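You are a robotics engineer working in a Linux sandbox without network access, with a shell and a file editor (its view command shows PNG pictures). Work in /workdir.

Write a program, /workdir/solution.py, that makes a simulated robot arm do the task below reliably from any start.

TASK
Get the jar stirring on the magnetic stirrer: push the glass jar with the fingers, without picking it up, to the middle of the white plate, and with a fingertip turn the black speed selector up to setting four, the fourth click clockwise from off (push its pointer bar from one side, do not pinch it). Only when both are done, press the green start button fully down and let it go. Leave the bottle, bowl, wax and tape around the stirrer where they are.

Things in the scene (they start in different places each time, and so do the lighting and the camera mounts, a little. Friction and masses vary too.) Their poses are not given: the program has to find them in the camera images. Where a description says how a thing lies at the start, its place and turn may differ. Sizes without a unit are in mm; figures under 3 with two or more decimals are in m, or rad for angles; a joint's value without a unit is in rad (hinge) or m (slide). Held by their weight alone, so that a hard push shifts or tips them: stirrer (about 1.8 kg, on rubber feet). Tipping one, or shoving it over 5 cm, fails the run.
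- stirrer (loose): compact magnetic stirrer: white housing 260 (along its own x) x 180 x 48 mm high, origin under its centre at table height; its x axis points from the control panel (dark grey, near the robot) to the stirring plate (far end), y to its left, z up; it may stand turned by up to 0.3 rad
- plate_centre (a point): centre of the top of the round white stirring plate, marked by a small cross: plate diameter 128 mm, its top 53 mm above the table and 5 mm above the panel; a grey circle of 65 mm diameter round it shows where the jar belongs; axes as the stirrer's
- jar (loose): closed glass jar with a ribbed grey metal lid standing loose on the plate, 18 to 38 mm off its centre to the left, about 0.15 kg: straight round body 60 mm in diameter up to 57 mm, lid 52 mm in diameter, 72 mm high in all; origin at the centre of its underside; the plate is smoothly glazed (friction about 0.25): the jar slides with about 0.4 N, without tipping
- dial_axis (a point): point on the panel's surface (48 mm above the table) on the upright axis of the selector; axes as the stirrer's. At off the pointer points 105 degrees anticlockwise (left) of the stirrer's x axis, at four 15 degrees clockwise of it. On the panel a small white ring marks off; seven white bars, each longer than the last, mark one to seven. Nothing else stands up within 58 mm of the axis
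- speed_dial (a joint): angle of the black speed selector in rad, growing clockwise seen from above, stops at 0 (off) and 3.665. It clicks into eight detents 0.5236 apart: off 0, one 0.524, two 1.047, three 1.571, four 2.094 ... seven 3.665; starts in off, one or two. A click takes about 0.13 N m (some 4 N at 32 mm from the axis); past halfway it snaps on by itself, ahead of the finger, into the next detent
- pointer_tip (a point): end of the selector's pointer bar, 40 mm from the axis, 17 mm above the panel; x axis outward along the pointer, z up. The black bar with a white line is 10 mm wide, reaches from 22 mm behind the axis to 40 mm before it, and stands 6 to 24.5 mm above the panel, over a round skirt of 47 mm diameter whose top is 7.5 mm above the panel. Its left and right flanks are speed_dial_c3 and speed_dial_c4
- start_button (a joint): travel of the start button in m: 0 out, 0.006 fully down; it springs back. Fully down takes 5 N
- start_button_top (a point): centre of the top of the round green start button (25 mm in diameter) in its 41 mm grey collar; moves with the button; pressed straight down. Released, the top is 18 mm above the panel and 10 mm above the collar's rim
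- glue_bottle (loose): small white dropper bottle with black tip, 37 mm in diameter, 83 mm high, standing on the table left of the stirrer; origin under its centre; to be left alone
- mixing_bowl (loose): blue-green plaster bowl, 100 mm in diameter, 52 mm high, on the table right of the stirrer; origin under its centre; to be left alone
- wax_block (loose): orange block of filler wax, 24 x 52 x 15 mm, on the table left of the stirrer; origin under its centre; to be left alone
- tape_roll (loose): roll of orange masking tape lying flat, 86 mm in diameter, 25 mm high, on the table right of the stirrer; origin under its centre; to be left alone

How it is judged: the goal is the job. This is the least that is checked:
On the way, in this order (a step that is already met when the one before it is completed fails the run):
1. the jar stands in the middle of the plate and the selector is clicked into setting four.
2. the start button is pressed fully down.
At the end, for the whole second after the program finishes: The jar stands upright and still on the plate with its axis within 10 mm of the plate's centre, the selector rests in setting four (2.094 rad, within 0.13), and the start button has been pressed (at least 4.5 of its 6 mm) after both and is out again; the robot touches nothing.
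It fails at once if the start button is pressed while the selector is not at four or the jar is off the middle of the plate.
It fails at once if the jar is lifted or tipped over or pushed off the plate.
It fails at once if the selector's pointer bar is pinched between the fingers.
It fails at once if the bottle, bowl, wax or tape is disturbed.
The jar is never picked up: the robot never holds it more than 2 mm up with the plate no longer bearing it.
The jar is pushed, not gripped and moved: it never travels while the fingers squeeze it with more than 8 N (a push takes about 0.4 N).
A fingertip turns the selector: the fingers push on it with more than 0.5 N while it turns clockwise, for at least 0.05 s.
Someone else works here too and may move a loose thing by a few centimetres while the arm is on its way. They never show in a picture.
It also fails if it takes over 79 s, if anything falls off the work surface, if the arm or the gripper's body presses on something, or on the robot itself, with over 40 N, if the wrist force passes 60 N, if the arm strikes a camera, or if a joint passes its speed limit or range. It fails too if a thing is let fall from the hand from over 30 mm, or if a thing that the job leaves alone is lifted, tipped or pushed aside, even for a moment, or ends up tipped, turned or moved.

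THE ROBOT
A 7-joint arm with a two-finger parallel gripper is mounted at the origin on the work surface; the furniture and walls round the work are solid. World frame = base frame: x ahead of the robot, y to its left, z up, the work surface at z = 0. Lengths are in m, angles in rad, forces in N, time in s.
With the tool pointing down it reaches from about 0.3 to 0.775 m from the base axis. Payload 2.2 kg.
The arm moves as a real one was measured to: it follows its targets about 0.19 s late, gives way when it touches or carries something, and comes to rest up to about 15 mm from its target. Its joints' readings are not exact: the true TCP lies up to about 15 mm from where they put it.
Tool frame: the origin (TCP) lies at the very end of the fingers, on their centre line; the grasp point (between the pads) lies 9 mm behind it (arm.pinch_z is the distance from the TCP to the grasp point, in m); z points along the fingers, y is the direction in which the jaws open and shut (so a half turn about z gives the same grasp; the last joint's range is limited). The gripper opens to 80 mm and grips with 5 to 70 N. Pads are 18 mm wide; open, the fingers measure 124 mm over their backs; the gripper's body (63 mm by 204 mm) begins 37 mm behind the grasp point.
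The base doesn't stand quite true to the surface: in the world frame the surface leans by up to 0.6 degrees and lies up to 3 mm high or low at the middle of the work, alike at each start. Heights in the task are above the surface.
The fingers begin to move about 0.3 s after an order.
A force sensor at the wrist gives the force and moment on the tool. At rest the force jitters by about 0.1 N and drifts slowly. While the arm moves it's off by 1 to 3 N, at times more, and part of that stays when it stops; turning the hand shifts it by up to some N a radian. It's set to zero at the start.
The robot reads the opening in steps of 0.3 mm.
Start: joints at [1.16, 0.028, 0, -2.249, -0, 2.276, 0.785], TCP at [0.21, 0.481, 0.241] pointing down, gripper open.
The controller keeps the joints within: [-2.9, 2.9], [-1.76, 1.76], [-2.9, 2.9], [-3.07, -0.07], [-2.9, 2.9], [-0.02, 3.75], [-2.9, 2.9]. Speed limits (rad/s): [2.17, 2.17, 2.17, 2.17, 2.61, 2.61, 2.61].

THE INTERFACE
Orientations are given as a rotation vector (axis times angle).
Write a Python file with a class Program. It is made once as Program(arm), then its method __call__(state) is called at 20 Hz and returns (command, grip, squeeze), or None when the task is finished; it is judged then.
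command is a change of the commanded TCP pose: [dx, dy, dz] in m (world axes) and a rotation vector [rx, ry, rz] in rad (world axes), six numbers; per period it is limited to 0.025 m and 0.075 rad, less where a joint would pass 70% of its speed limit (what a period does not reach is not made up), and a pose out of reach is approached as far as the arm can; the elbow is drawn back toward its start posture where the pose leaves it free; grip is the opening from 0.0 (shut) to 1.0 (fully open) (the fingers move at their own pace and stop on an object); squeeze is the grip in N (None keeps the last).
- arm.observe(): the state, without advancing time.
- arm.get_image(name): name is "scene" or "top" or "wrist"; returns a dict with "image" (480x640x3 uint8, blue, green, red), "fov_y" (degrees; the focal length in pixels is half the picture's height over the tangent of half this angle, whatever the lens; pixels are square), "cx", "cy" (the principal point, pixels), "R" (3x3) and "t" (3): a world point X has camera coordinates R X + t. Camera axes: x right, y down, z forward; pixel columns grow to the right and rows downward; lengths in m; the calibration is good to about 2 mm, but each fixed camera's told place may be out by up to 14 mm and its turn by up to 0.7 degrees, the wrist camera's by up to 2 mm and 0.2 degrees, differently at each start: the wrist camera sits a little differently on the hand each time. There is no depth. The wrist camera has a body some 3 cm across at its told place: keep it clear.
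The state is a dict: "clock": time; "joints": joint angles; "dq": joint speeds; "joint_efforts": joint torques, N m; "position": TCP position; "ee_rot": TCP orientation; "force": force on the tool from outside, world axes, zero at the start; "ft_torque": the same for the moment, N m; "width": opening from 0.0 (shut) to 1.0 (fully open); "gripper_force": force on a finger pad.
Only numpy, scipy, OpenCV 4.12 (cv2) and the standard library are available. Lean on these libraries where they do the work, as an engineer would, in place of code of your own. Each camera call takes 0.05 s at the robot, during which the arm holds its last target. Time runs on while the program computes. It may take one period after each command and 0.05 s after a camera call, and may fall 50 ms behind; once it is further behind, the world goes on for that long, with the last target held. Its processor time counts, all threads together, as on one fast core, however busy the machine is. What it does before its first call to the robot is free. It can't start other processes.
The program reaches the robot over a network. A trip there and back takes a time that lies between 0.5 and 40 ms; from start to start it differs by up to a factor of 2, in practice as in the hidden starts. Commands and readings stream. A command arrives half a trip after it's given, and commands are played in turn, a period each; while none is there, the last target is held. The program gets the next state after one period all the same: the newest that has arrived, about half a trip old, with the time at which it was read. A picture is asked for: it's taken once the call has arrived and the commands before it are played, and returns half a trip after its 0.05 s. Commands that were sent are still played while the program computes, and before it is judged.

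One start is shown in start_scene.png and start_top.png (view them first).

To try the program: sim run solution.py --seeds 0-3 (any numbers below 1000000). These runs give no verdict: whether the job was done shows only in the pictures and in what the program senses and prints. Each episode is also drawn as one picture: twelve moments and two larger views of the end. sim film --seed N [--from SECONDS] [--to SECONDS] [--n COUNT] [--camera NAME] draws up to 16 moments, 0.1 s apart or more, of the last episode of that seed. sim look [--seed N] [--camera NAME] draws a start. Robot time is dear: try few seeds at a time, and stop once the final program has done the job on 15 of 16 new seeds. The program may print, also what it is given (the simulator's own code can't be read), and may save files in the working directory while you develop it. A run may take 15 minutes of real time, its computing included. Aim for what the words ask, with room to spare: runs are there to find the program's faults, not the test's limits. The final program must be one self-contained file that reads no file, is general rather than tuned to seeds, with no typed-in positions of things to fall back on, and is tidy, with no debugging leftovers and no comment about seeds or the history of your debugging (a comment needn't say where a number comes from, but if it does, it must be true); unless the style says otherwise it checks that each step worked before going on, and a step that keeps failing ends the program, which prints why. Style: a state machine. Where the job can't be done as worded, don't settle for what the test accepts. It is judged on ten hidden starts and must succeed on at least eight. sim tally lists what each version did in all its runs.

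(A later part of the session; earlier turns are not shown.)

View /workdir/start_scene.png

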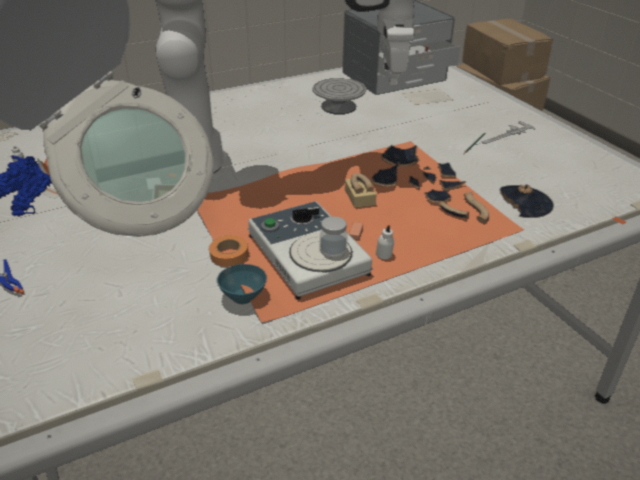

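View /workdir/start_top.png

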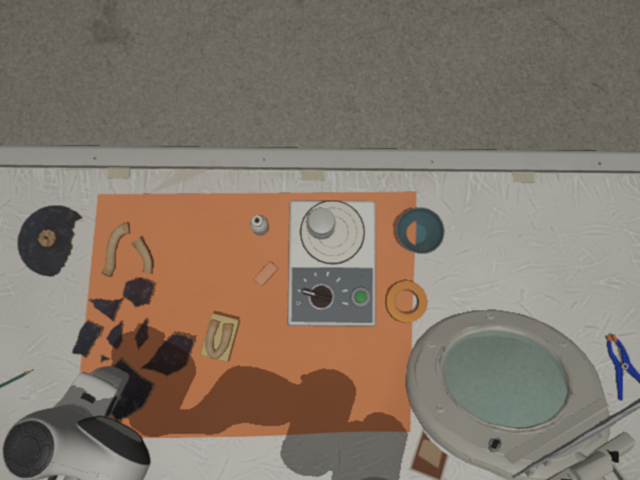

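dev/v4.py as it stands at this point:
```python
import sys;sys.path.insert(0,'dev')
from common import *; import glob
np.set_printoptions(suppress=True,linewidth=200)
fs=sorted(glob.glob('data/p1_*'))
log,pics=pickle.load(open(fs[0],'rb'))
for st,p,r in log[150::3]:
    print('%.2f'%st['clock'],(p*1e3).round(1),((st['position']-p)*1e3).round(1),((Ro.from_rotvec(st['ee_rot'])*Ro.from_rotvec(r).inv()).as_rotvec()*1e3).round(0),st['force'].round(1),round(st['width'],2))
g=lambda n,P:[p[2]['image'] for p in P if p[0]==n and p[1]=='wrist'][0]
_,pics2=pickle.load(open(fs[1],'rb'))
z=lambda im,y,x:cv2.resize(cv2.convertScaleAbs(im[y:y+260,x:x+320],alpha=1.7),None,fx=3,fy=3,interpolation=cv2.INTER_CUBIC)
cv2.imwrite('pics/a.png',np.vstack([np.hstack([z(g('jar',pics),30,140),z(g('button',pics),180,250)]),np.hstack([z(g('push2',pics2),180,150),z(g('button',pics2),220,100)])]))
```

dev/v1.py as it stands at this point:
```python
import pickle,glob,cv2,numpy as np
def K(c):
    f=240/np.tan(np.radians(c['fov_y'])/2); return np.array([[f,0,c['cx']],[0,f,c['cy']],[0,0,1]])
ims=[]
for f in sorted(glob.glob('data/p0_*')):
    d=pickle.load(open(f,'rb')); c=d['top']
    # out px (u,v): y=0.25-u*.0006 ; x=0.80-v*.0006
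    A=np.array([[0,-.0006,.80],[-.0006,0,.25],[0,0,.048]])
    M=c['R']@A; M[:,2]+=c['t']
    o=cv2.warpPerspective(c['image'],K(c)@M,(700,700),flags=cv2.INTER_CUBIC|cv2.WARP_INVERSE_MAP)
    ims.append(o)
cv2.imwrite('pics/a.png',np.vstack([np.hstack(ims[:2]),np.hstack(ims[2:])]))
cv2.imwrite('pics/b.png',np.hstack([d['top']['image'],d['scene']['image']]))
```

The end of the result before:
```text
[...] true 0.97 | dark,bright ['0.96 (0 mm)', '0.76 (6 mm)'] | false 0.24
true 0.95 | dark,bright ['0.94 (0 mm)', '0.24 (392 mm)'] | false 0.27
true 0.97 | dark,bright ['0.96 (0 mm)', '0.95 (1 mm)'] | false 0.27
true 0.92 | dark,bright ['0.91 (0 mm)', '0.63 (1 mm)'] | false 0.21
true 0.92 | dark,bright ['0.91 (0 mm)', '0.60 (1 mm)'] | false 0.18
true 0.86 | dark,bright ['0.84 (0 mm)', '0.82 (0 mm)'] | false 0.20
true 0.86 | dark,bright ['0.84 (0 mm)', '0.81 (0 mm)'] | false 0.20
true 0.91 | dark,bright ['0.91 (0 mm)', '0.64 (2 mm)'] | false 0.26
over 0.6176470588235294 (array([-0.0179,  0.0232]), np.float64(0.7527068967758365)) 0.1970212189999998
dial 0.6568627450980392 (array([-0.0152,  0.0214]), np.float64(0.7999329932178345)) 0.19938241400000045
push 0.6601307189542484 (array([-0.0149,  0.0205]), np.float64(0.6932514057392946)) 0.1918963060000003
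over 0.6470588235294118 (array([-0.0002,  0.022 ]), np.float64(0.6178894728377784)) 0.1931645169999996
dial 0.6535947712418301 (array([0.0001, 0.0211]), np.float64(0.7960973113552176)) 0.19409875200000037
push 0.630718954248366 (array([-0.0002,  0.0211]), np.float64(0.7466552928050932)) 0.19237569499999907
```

```bash
cd /workdir; md5sum solution.py; sim run solution.py --seeds 200-203 | tee data/f1.txt
```

```text
70291aefb40fabea2b88950892253734  solution.py
seed 200: ran (47.29 s, 1.15 s of it while the program computed)
  peaks (forces smoothed over 0.04 s; joint_speed as a share of its limit): {'wrist_N': 10.67, 'joint_speed': 0.42}
  printed:
      0.3 s  stirrer found near [0.573 0.143], turned -0.03 (fit 92%)
      3.4 s  jar at [-9.2 28.6] mm (score 0.81), selector at 1.05 (contrast 1.51)
     16.1 s  jar at [ 1.  -0.2] mm (score 0.82), selector at 1.05 (contrast 1.53)
     33.5 s  jar at [1.  0.1] mm (score 0.84), selector at 3.95 (contrast 1.60)
     43.5 s  button pressed 6.6 mm down with 9.8 N
     45.8 s  jar at [1.  0.1] mm (score 0.83), selector at 3.95 (contrast 1.56)
     45.8 s  DONE
seed 201: ran (48.76 s, 1.12 s of it while the program computed)
  peaks (forces smoothed over 0.04 s; joint_speed as a share of its limit): {'wrist_N': 10.68, 'joint_speed': 0.45}
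  printed:
      0.3 s  stirrer found near [0.573 0.111], turned -0.13 (fit 93%)
      3.4 s  jar at [-17.6  30.1] mm (score 0.85), selector at -0.00 (contrast 0.89)
     16.7 s  jar at [ 1.  -0.5] mm (score 0.80), selector at 0.05 (contrast 1.57)
     35.4 s  jar at [ 1.  -0.5] mm (score 0.81), selector at 3.95 (contrast 1.05)
     45.1 s  button pressed 6.5 mm down with 9.9 N
     47.3 s  jar at [ 1.  -0.5] mm (score 0.83), selector at 3.95 (contrast 1.05)
     47.3 s  DONE
seed 202: ran (48.23 s, 0.92 s of it while the program computed)
  peaks (forces smoothed over 0.04 s; joint_speed as a share of its limit): {'wrist_N': 10.94, 'joint_speed': 0.42}
  printed:
      0.3 s  stirrer found near [0.609 0.1  ], turned 0.12 (fit 99%)
      3.6 s  jar at [-8.  23.8] mm (score 0.84), selector at 0.05 (contrast 0.97)
     16.4 s  jar at [1.6 1. ] mm (score 0.75), selector at 0.05 (contrast 1.44)
     35.4 s  jar at [1.3 1. ] mm (score 0.74), selector at 3.95 (contrast 1.39)
     44.5 s  button pressed 6.0 mm down with 9.8 N
     46.8 s  jar at [1.3 1.3] mm (score 0.73), selector at 3.95 (contrast 1.42)
     46.8 s  DONE
seed 203: ran (47.52 s, 1.07 s of it while the program computed)
  peaks (forces smoothed over 0.04 s; joint_speed as a share of its limit): {'wrist_N': 10.72, 'joint_speed': 0.4}
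  printed:
      0.3 s  stirrer found near [0.586 0.218], turned 0.28 (fit 92%)
      4.5 s  jar at [20.2 19. ] mm (score 0.74), selector at 2.00 (contrast 1.30)
     18.2 s  jar at [ 1.6 -1.4] mm (score 0.66), selector at 2.00 (contrast 1.39)
     34.0 s  jar at [ 1.6 -1.4] mm (score 0.68), selector at 4.00 (contrast 1.35)
     43.8 s  button pressed 5.0 mm down with 9.8 N
     46.1 s  jar at [ 1.6 -1.4] mm (score 0.66), selector at 4.00 (contrast 1.36)
     46.1 s  DONE
seed 200 drawn, picture: /workdir/pics/film_25_200.png
seed 201 drawn, picture: /workdir/pics/film_25_201.png
seed 202 drawn, picture: /workdir/pics/film_25_202.png
seed 203 drawn, picture: /workdir/pics/film_25_203.png
4 run
```

```bash
cd /workdir; sim run solution.py --seeds 204-207 | tee data/f2.txt; sim run solution.py --seeds 208-211 | tee data/f3.txt
```

```text
seed 204: ran (45.41 s, 1.1 s of it while the program computed)
  peaks (forces smoothed over 0.04 s; joint_speed as a share of its limit): {'wrist_N': 10.33, 'joint_speed': 0.4}
  printed:
      0.3 s  stirrer found near [0.638 0.142], turned -0.17 (fit 98%)
      3.5 s  jar at [-21.5  21.7] mm (score 0.82), selector at 1.05 (contrast 1.24)
     15.0 s  jar at [ 0.1 -0.5] mm (score 0.76), selector at 1.05 (contrast 1.56)
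     31.9 s  jar at [ 0.4 -0.5] mm (score 0.73), selector at 3.95 (contrast 1.72)
     41.7 s  button pressed 6.3 mm down with 9.6 N
     44.0 s  jar at [ 0.7 -0.8] mm (score 0.72), selector at 3.95 (contrast 1.72)
     44.0 s  DONE
seed 205: ran (46.15 s, 1.06 s of it while the program computed)
  peaks (forces smoothed over 0.04 s; joint_speed as a share of its limit): {'wrist_N': 9.91, 'joint_speed': 0.42}
  printed:
      0.3 s  stirrer found near [0.632 0.193], turned 0.10 (fit 99%)
      3.5 s  jar at [-10.7  25.6] mm (score 0.73), selector at 2.00 (contrast 1.52)
     16.5 s  jar at [-0.8  0.7] mm (score 0.69), selector at 2.00 (contrast 1.54)
     32.4 s  jar at [-1.1  0.7] mm (score 0.68), selector at 3.95 (contrast 1.62)
     42.4 s  button pressed 7.4 mm down with 9.3 N
     44.7 s  jar at [-1.1  1. ] mm (score 0.70), selector at 3.95 (contrast 1.64)
     44.7 s  DONE
seed 206: ran (47.05 s, 1.02 s of it while the program computed)
  peaks (forces smoothed over 0.04 s; joint_speed as a share of its limit): {'wrist_N': 11.21, 'joint_speed': 0.39}
  printed:
      0.3 s  stirrer found near [0.608 0.118], turned -0.11 (fit 98%)
      3.5 s  jar at [17.8 19.9] mm (score 0.68), selector at 1.00 (contrast 1.19)
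     16.7 s  jar at [0.1 1. ] mm (score 0.70), selector at 1.00 (contrast 1.30)
     33.6 s  jar at [-0.2  1.3] mm (score 0.67), selector at 3.95 (contrast 1.17)
     43.3 s  button pressed 6.0 mm down with 10.4 N
     45.6 s  jar at [-0.5  1.6] mm (score 0.68), selector at 3.95 (contrast 1.20)
     45.6 s  DONE
seed 207: ran (44.12 s, 1.06 s of it while the program computed)
  peaks (forces smoothed over 0.04 s; joint_speed as a share of its limit): {'wrist_N': 10.53, 'joint_speed': 0.42}
  printed:
      0.3 s  stirrer found near [0.585 0.166], turned 0.27 (fit 98%)
      3.4 s  jar at [-6.8 25.3] mm (score 0.75), selector at 2.00 (contrast 1.62)
     16.4 s  jar at [-2.   2.2] mm (score 0.67), selector at 2.00 (contrast 1.75)
     32.0 s  jar at [-2.   1.9] mm (score 0.71), selector at 3.95 (contrast 1.51)
     40.5 s  button pressed 6.8 mm down with 9.6 N
     42.7 s  jar at [-2.3  2.2] mm (score 0.69), selector at 3.95 (contrast 1.53)
     42.7 s  DONE
seed 204 drawn, picture: /workdir/pics/film_29_204.png
seed 205 drawn, picture: /workdir/pics/film_29_205.png
seed 206 drawn, picture: /workdir/pics/film_29_206.png
seed 207 drawn, picture: /workdir/pics/film_29_207.png
4 run
seed 208: ran (46.21 s, 1.02 s of it while the program computed)
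  peaks (forces smoothed over 0.04 s; joint_speed as a share of its limit): {'wrist_N': 9.08, 'joint_speed': 0.4}
  printed:
      0.3 s  stirrer found near [0.567 0.163], turned 0.02 (fit 88%)
      3.2 s  jar at [19.3 28.6] mm (score 0.71), selector at 2.00 (contrast 1.38)
     17.0 s  jar at [1.3 0.1] mm (score 0.81), selector at 2.00 (contrast 1.66)
     33.5 s  jar at [1.3 0.4] mm (score 0.79), selector at 3.95 (contrast 1.18)
     42.5 s  button pressed 7.7 mm down with 8.5 N
     44.8 s  jar at [1.3 0.7] mm (score 0.80), selector at 3.95 (contrast 1.23)
     44.8 s  DONE
seed 209: ran (44.51 s, 0.93 s of it while the program computed)
  peaks (forces smoothed over 0.04 s; joint_speed as a share of its limit): {'wrist_N': 10.96, 'joint_speed': 0.42}
  printed:
      0.3 s  stirrer found near [0.606 0.136], turned -0.30 (fit 96%)
      3.3 s  jar at [-15.2  27.4] mm (score 0.78), selector at 2.00 (contrast 1.37)
     14.4 s  jar at [-0.5  1.3] mm (score 0.79), selector at 2.00 (contrast 1.74)
     30.9 s  jar at [-0.2  1.3] mm (score 0.72), selector at 3.95 (contrast 1.38)
     40.7 s  button pressed 6.8 mm down with 10.2 N
     43.1 s  jar at [-0.5  1.3] mm (score 0.73), selector at 3.95 (contrast 1.38)
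     43.1 s  DONE
seed 210: ran (57.82 s, 1.19 s of it while the program computed)
  peaks (forces smoothed over 0.04 s; joint_speed as a share of its limit): {'wrist_N': 10.0, 'joint_speed': 0.42}
  printed:
      0.3 s  stirrer found near [0.588 0.146], turned 0.13 (fit 95%)
      3.4 s  jar at [-9.2 24.1] mm (score 0.80), selector at 2.00 (contrast 1.40)
     15.3 s  jar at [4.  1.6] mm (score 0.78), selector at 2.00 (contrast 1.38)
     28.9 s  jar at [-1.4 -2. ] mm (score 0.78), selector at 2.00 (contrast 1.38)
     45.0 s  jar at [-1.4 -1.7] mm (score 0.78), selector at 3.95 (contrast 1.38)
     54.1 s  button pressed 6.7 mm down with 9.2 N
     56.4 s  jar at [-1.4 -1.4] mm (score 0.78), selector at 3.95 (contrast 1.38)
     56.4 s  DONE
seed 211: ran (45.2 s, 1.02 s of it while the program computed)
  peaks (forces smoothed over 0.04 s; joint_speed as a share of its limit): {'wrist_N': 10.02, 'joint_speed': 0.44}
  printed:
      0.3 s  stirrer found near [0.61  0.183], turned 0.13 (fit 99%)
      3.3 s  jar at [-13.1  22.6] mm (score 0.86), selector at 1.00 (contrast 1.29)
     15.1 s  jar at [-1.1  0.1] mm (score 0.77), selector at 1.05 (contrast 1.47)
     32.2 s  jar at [-1.1 -0.5] mm (score 0.70), selector at 3.95 (contrast 1.34)
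     41.5 s  button pressed 6.7 mm down with 9.1 N
     43.8 s  jar at [-1.1 -0.2] mm (score 0.73), selector at 3.95 (contrast 1.34)
     43.8 s  DONE
seed 208 drawn, picture: /workdir/pics/film_33_208.png
seed 209 drawn, picture: /workdir/pics/film_33_209.png
seed 210 drawn, picture: /workdir/pics/film_33_210.png
seed 211 drawn, picture: /workdir/pics/film_33_211.png
4 run
```

```bash
cd /workdir; sim run solution.py --seeds 212-215 | tee data/f4.txt; sim tally; md5sum solution.py
python3 - <<'E'
import cv2,glob,numpy as np
fs=sorted(glob.glob('pics/film_*_2[01][0-9].png'),key=lambda f:f[-7:])
t=[]
for f in fs:
    im=cv2.imread(f);c=cv2.resize(im[675:1050,0:600],(480,300));cv2.putText(c,f[-7:-4],(420,20),0,.7,(255,255,0),2);t.append(c)
cv2.imwrite('pics/a.png',np.vstack([np.hstack(t[i:i+4]) for i in range(0,16,4)]))
t=[]
for f in fs:
    im=cv2.imread(f);t.append(cv2.resize(np.hstack([im[70:165,90:230],im[520:615,990:1130]]),None,fx=1.7,fy=1.7,interpolation=cv2.INTER_CUBIC))
cv2.imwrite('pics/b.png',np.vstack([np.hstack(t[i:i+4]) for i in range(0,16,4)]))
E
```

View /workdir/pics/a.png

View /workdir/pics/b.png

```text
seed 212: ran (45.61 s, 1.08 s of it while the program computed)
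  peaks (forces smoothed over 0.04 s; joint_speed as a share of its limit): {'wrist_N': 10.41, 'joint_speed': 0.44}
  printed:
      0.3 s  stirrer found near [0.612 0.087], turned 0.03 (fit 96%)
      3.7 s  jar at [-12.5  23.8] mm (score 0.87), selector at 1.05 (contrast 1.34)
     15.6 s  jar at [-3.5 -1.4] mm (score 0.75), selector at 1.05 (contrast 1.52)
     32.6 s  jar at [-3.5 -1.7] mm (score 0.81), selector at 4.00 (contrast 1.58)
     41.9 s  button pressed 7.2 mm down with 9.9 N
     44.2 s  jar at [-3.5 -1.4] mm (score 0.77), selector at 3.95 (contrast 1.61)
     44.2 s  DONE
seed 213: ran (49.98 s, 1.06 s of it while the program computed)
  peaks (forces smoothed over 0.04 s; joint_speed as a share of its limit): {'wrist_N': 10.6, 'joint_speed': 0.39}
  printed:
      0.3 s  stirrer found near [0.601 0.188], turned -0.08 (fit 92%)
      3.2 s  jar at [14.2 24.4] mm (score 0.69), selector at 0.05 (contrast 1.04)
     16.7 s  jar at [ 0.4 -0.8] mm (score 0.71), selector at 0.05 (contrast 1.59)
     36.2 s  jar at [ 0.1 -0.5] mm (score 0.69), selector at 3.95 (contrast 1.49)
     46.3 s  button pressed 7.3 mm down with 9.6 N
     48.6 s  jar at [ 0.4 -0.5] mm (score 0.68), selector at 3.95 (contrast 1.57)
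     48.6 s  DONE
seed 214: ran (44.11 s, 0.96 s of it while the program computed)
  peaks (forces smoothed over 0.04 s; joint_speed as a share of its limit): {'wrist_N': 10.64, 'joint_speed': 0.42}
  printed:
      0.3 s  stirrer found near [0.566 0.1  ], turned -0.07 (fit 92%)
      3.4 s  jar at [ 0.4 28.6] mm (score 0.83), selector at 2.00 (contrast 1.42)
     15.3 s  jar at [0.7 0.1] mm (score 0.80), selector at 2.00 (contrast 1.37)
     31.3 s  jar at [0.7 0.4] mm (score 0.81), selector at 3.95 (contrast 1.39)
     40.4 s  button pressed 6.6 mm down with 9.4 N
     42.7 s  jar at [0.7 0.4] mm (score 0.80), selector at 3.95 (contrast 1.40)
     42.7 s  DONE
seed 215: ran (45.8 s, 1.09 s of it while the program computed)
  peaks (forces smoothed over 0.04 s; joint_speed as a share of its limit): {'wrist_N': 8.95, 'joint_speed': 0.4}
  printed:
      0.3 s  stirrer found near [0.603 0.167], turned -0.01 (fit 96%)
      3.3 s  jar at [10.9 22.6] mm (score 0.71), selector at 1.05 (contrast 1.15)
     16.2 s  jar at [0.4 0.1] mm (score 0.71), selector at 1.05 (contrast 1.35)
     33.3 s  jar at [-0.2  0.1] mm (score 0.72), selector at 3.95 (contrast 1.33)
     42.2 s  button pressed 6.3 mm down with 8.5 N
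     44.4 s  jar at [0.1 0.7] mm (score 0.70), selector at 3.95 (contrast 1.35)
     44.4 s  DONE
seed 212 drawn, picture: /workdir/pics/film_37_212.png
seed 213 drawn, picture: /workdir/pics/film_37_213.png
seed 214 drawn, picture: /workdir/pics/film_37_214.png
seed 215 drawn, picture: /workdir/pics/film_37_215.png
4 run
version 1, dev/probe0.py: 4 runs, on seeds 1-4; peak wrist force 0 N, highest fall 0 mm, largest shift of a thing to be left alone 0 mm
version 2, dev/probe1.py: 2 runs, on seeds 3-4; peak wrist force 1 N, highest fall 0 mm, largest shift of a thing to be left alone 0 mm
version 3, dev/run.py: 1 runs, on seeds 3; peak wrist force 10 N, highest fall 0 mm, largest shift of a thing to be left alone 0 mm
version 4, dev/run.py: 4 runs, on seeds 4-7; peak wrist force 10 N, highest fall 0 mm, largest shift of a thing to be left alone 0 mm
version 5, dev/run.py: 4 runs, on seeds 6,8-10; peak wrist force 10 N, highest fall 0 mm, largest shift of a thing to be left alone 0 mm
version 6, dev/faultA.py: 1 runs, on seeds 11; peak wrist force 11 N, highest fall 0 mm, largest shift of a thing to be left alone 1 mm
version 7, dev/faultB.py: 1 runs, on seeds 12; peak wrist force 11 N, highest fall 0 mm, largest shift of a thing to be left alone 0 mm
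version 8, solution.py: 4 runs, on seeds 100-103; peak wrist force 12 N, highest fall 0 mm, largest shift of a thing to be left alone 0 mm
version 9, solution.py as it stands: 16 runs, on seeds 200-215; peak wrist force 11 N, highest fall 0 mm, largest shift of a thing to be left alone 1 mm
70291aefb40fabea2b88950892253734  solution.py
```

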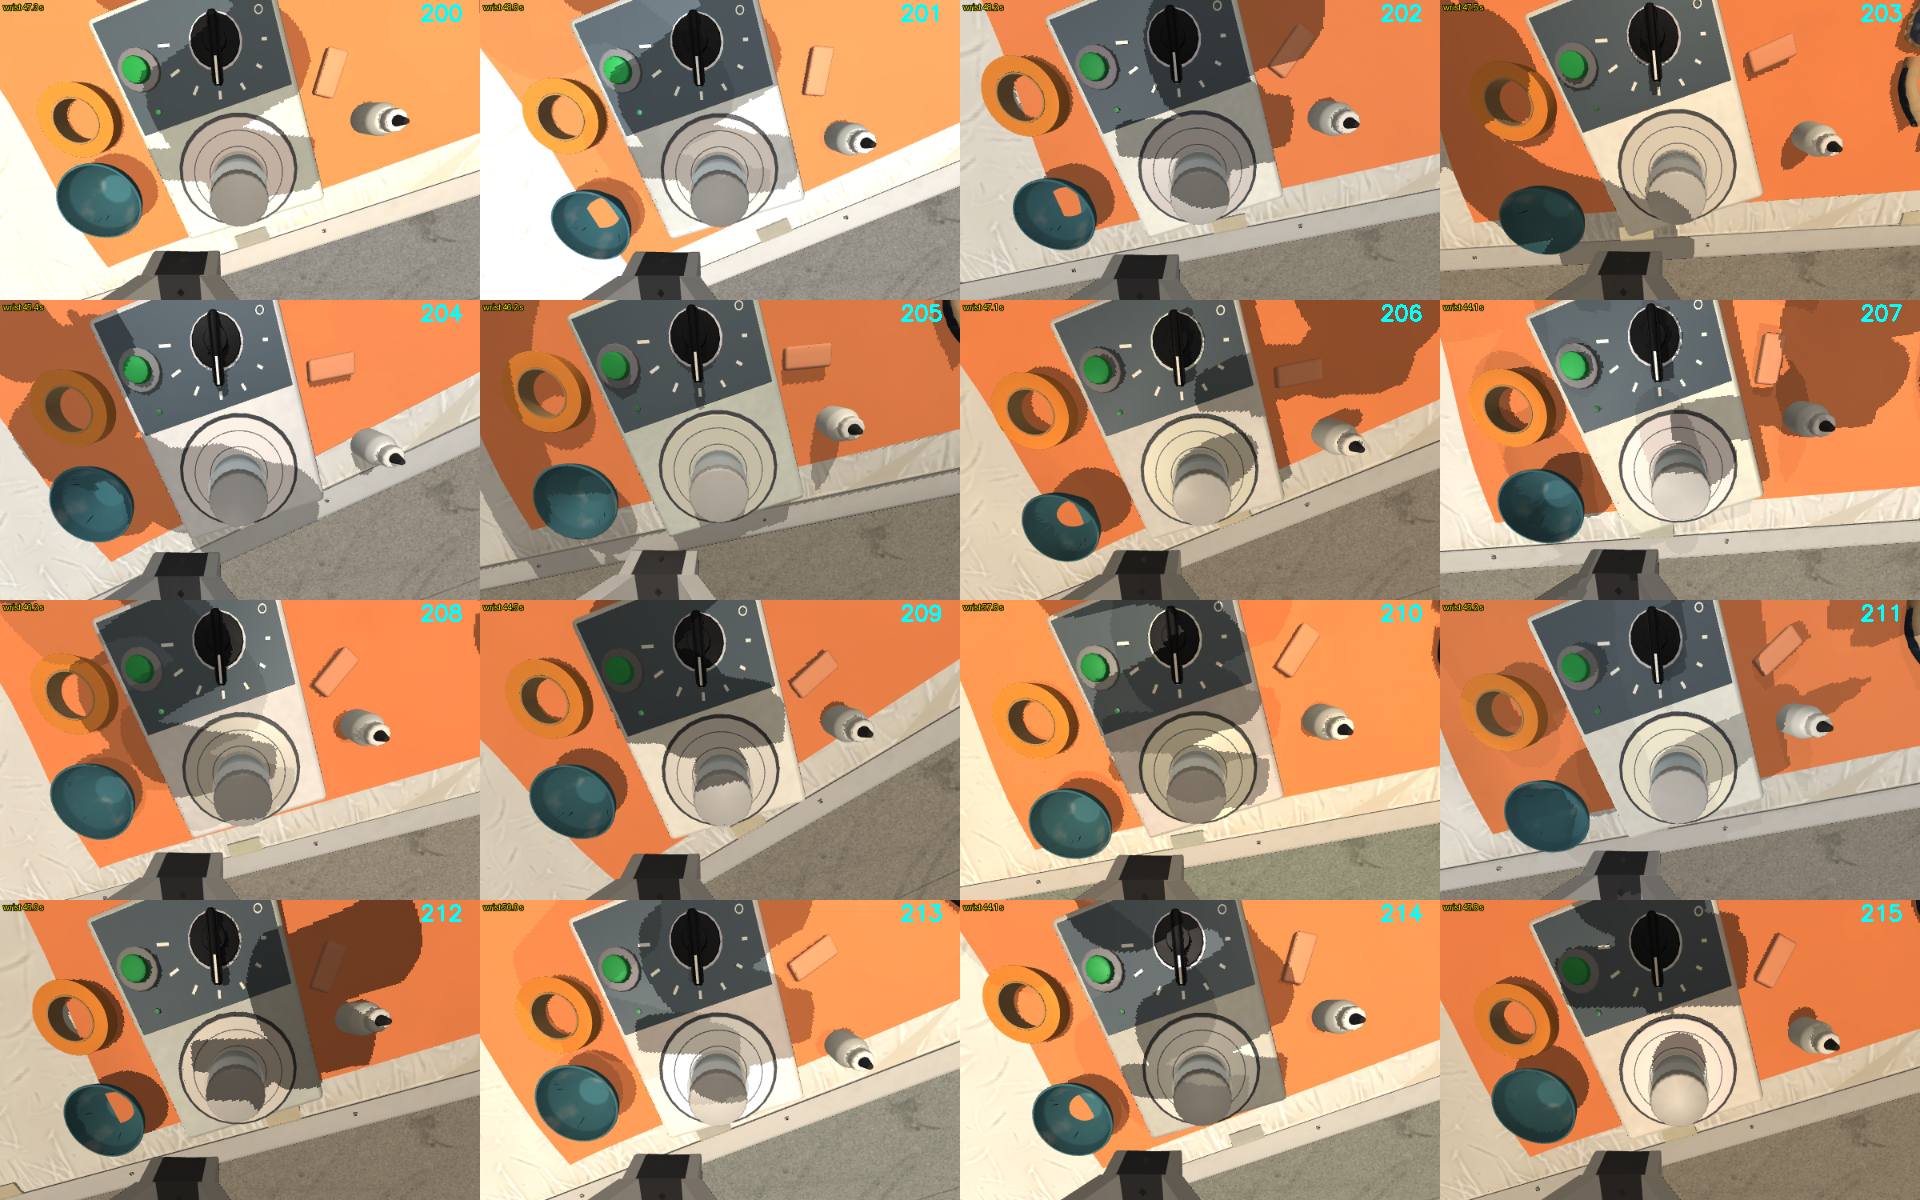

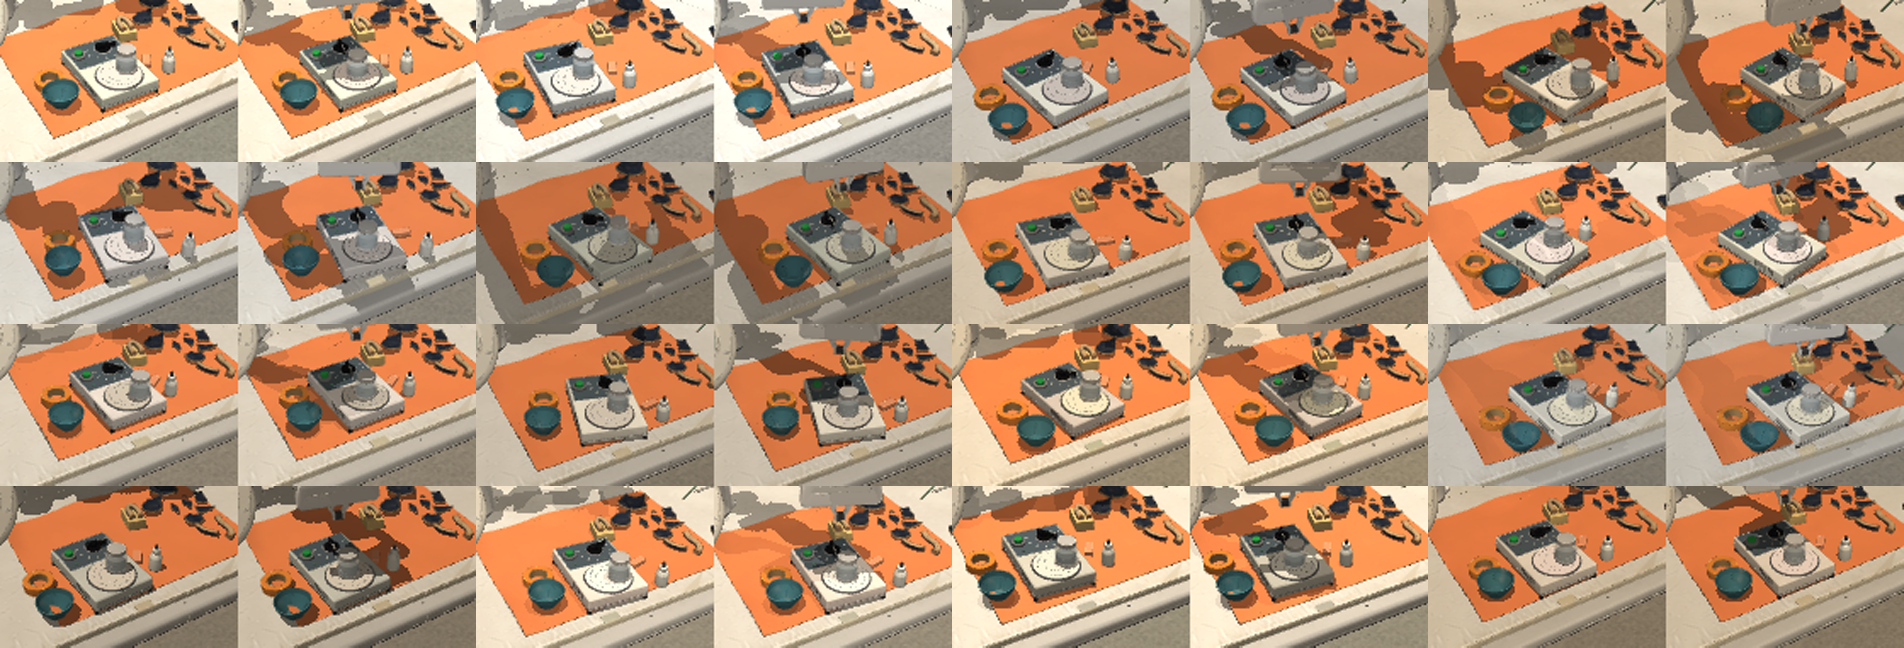

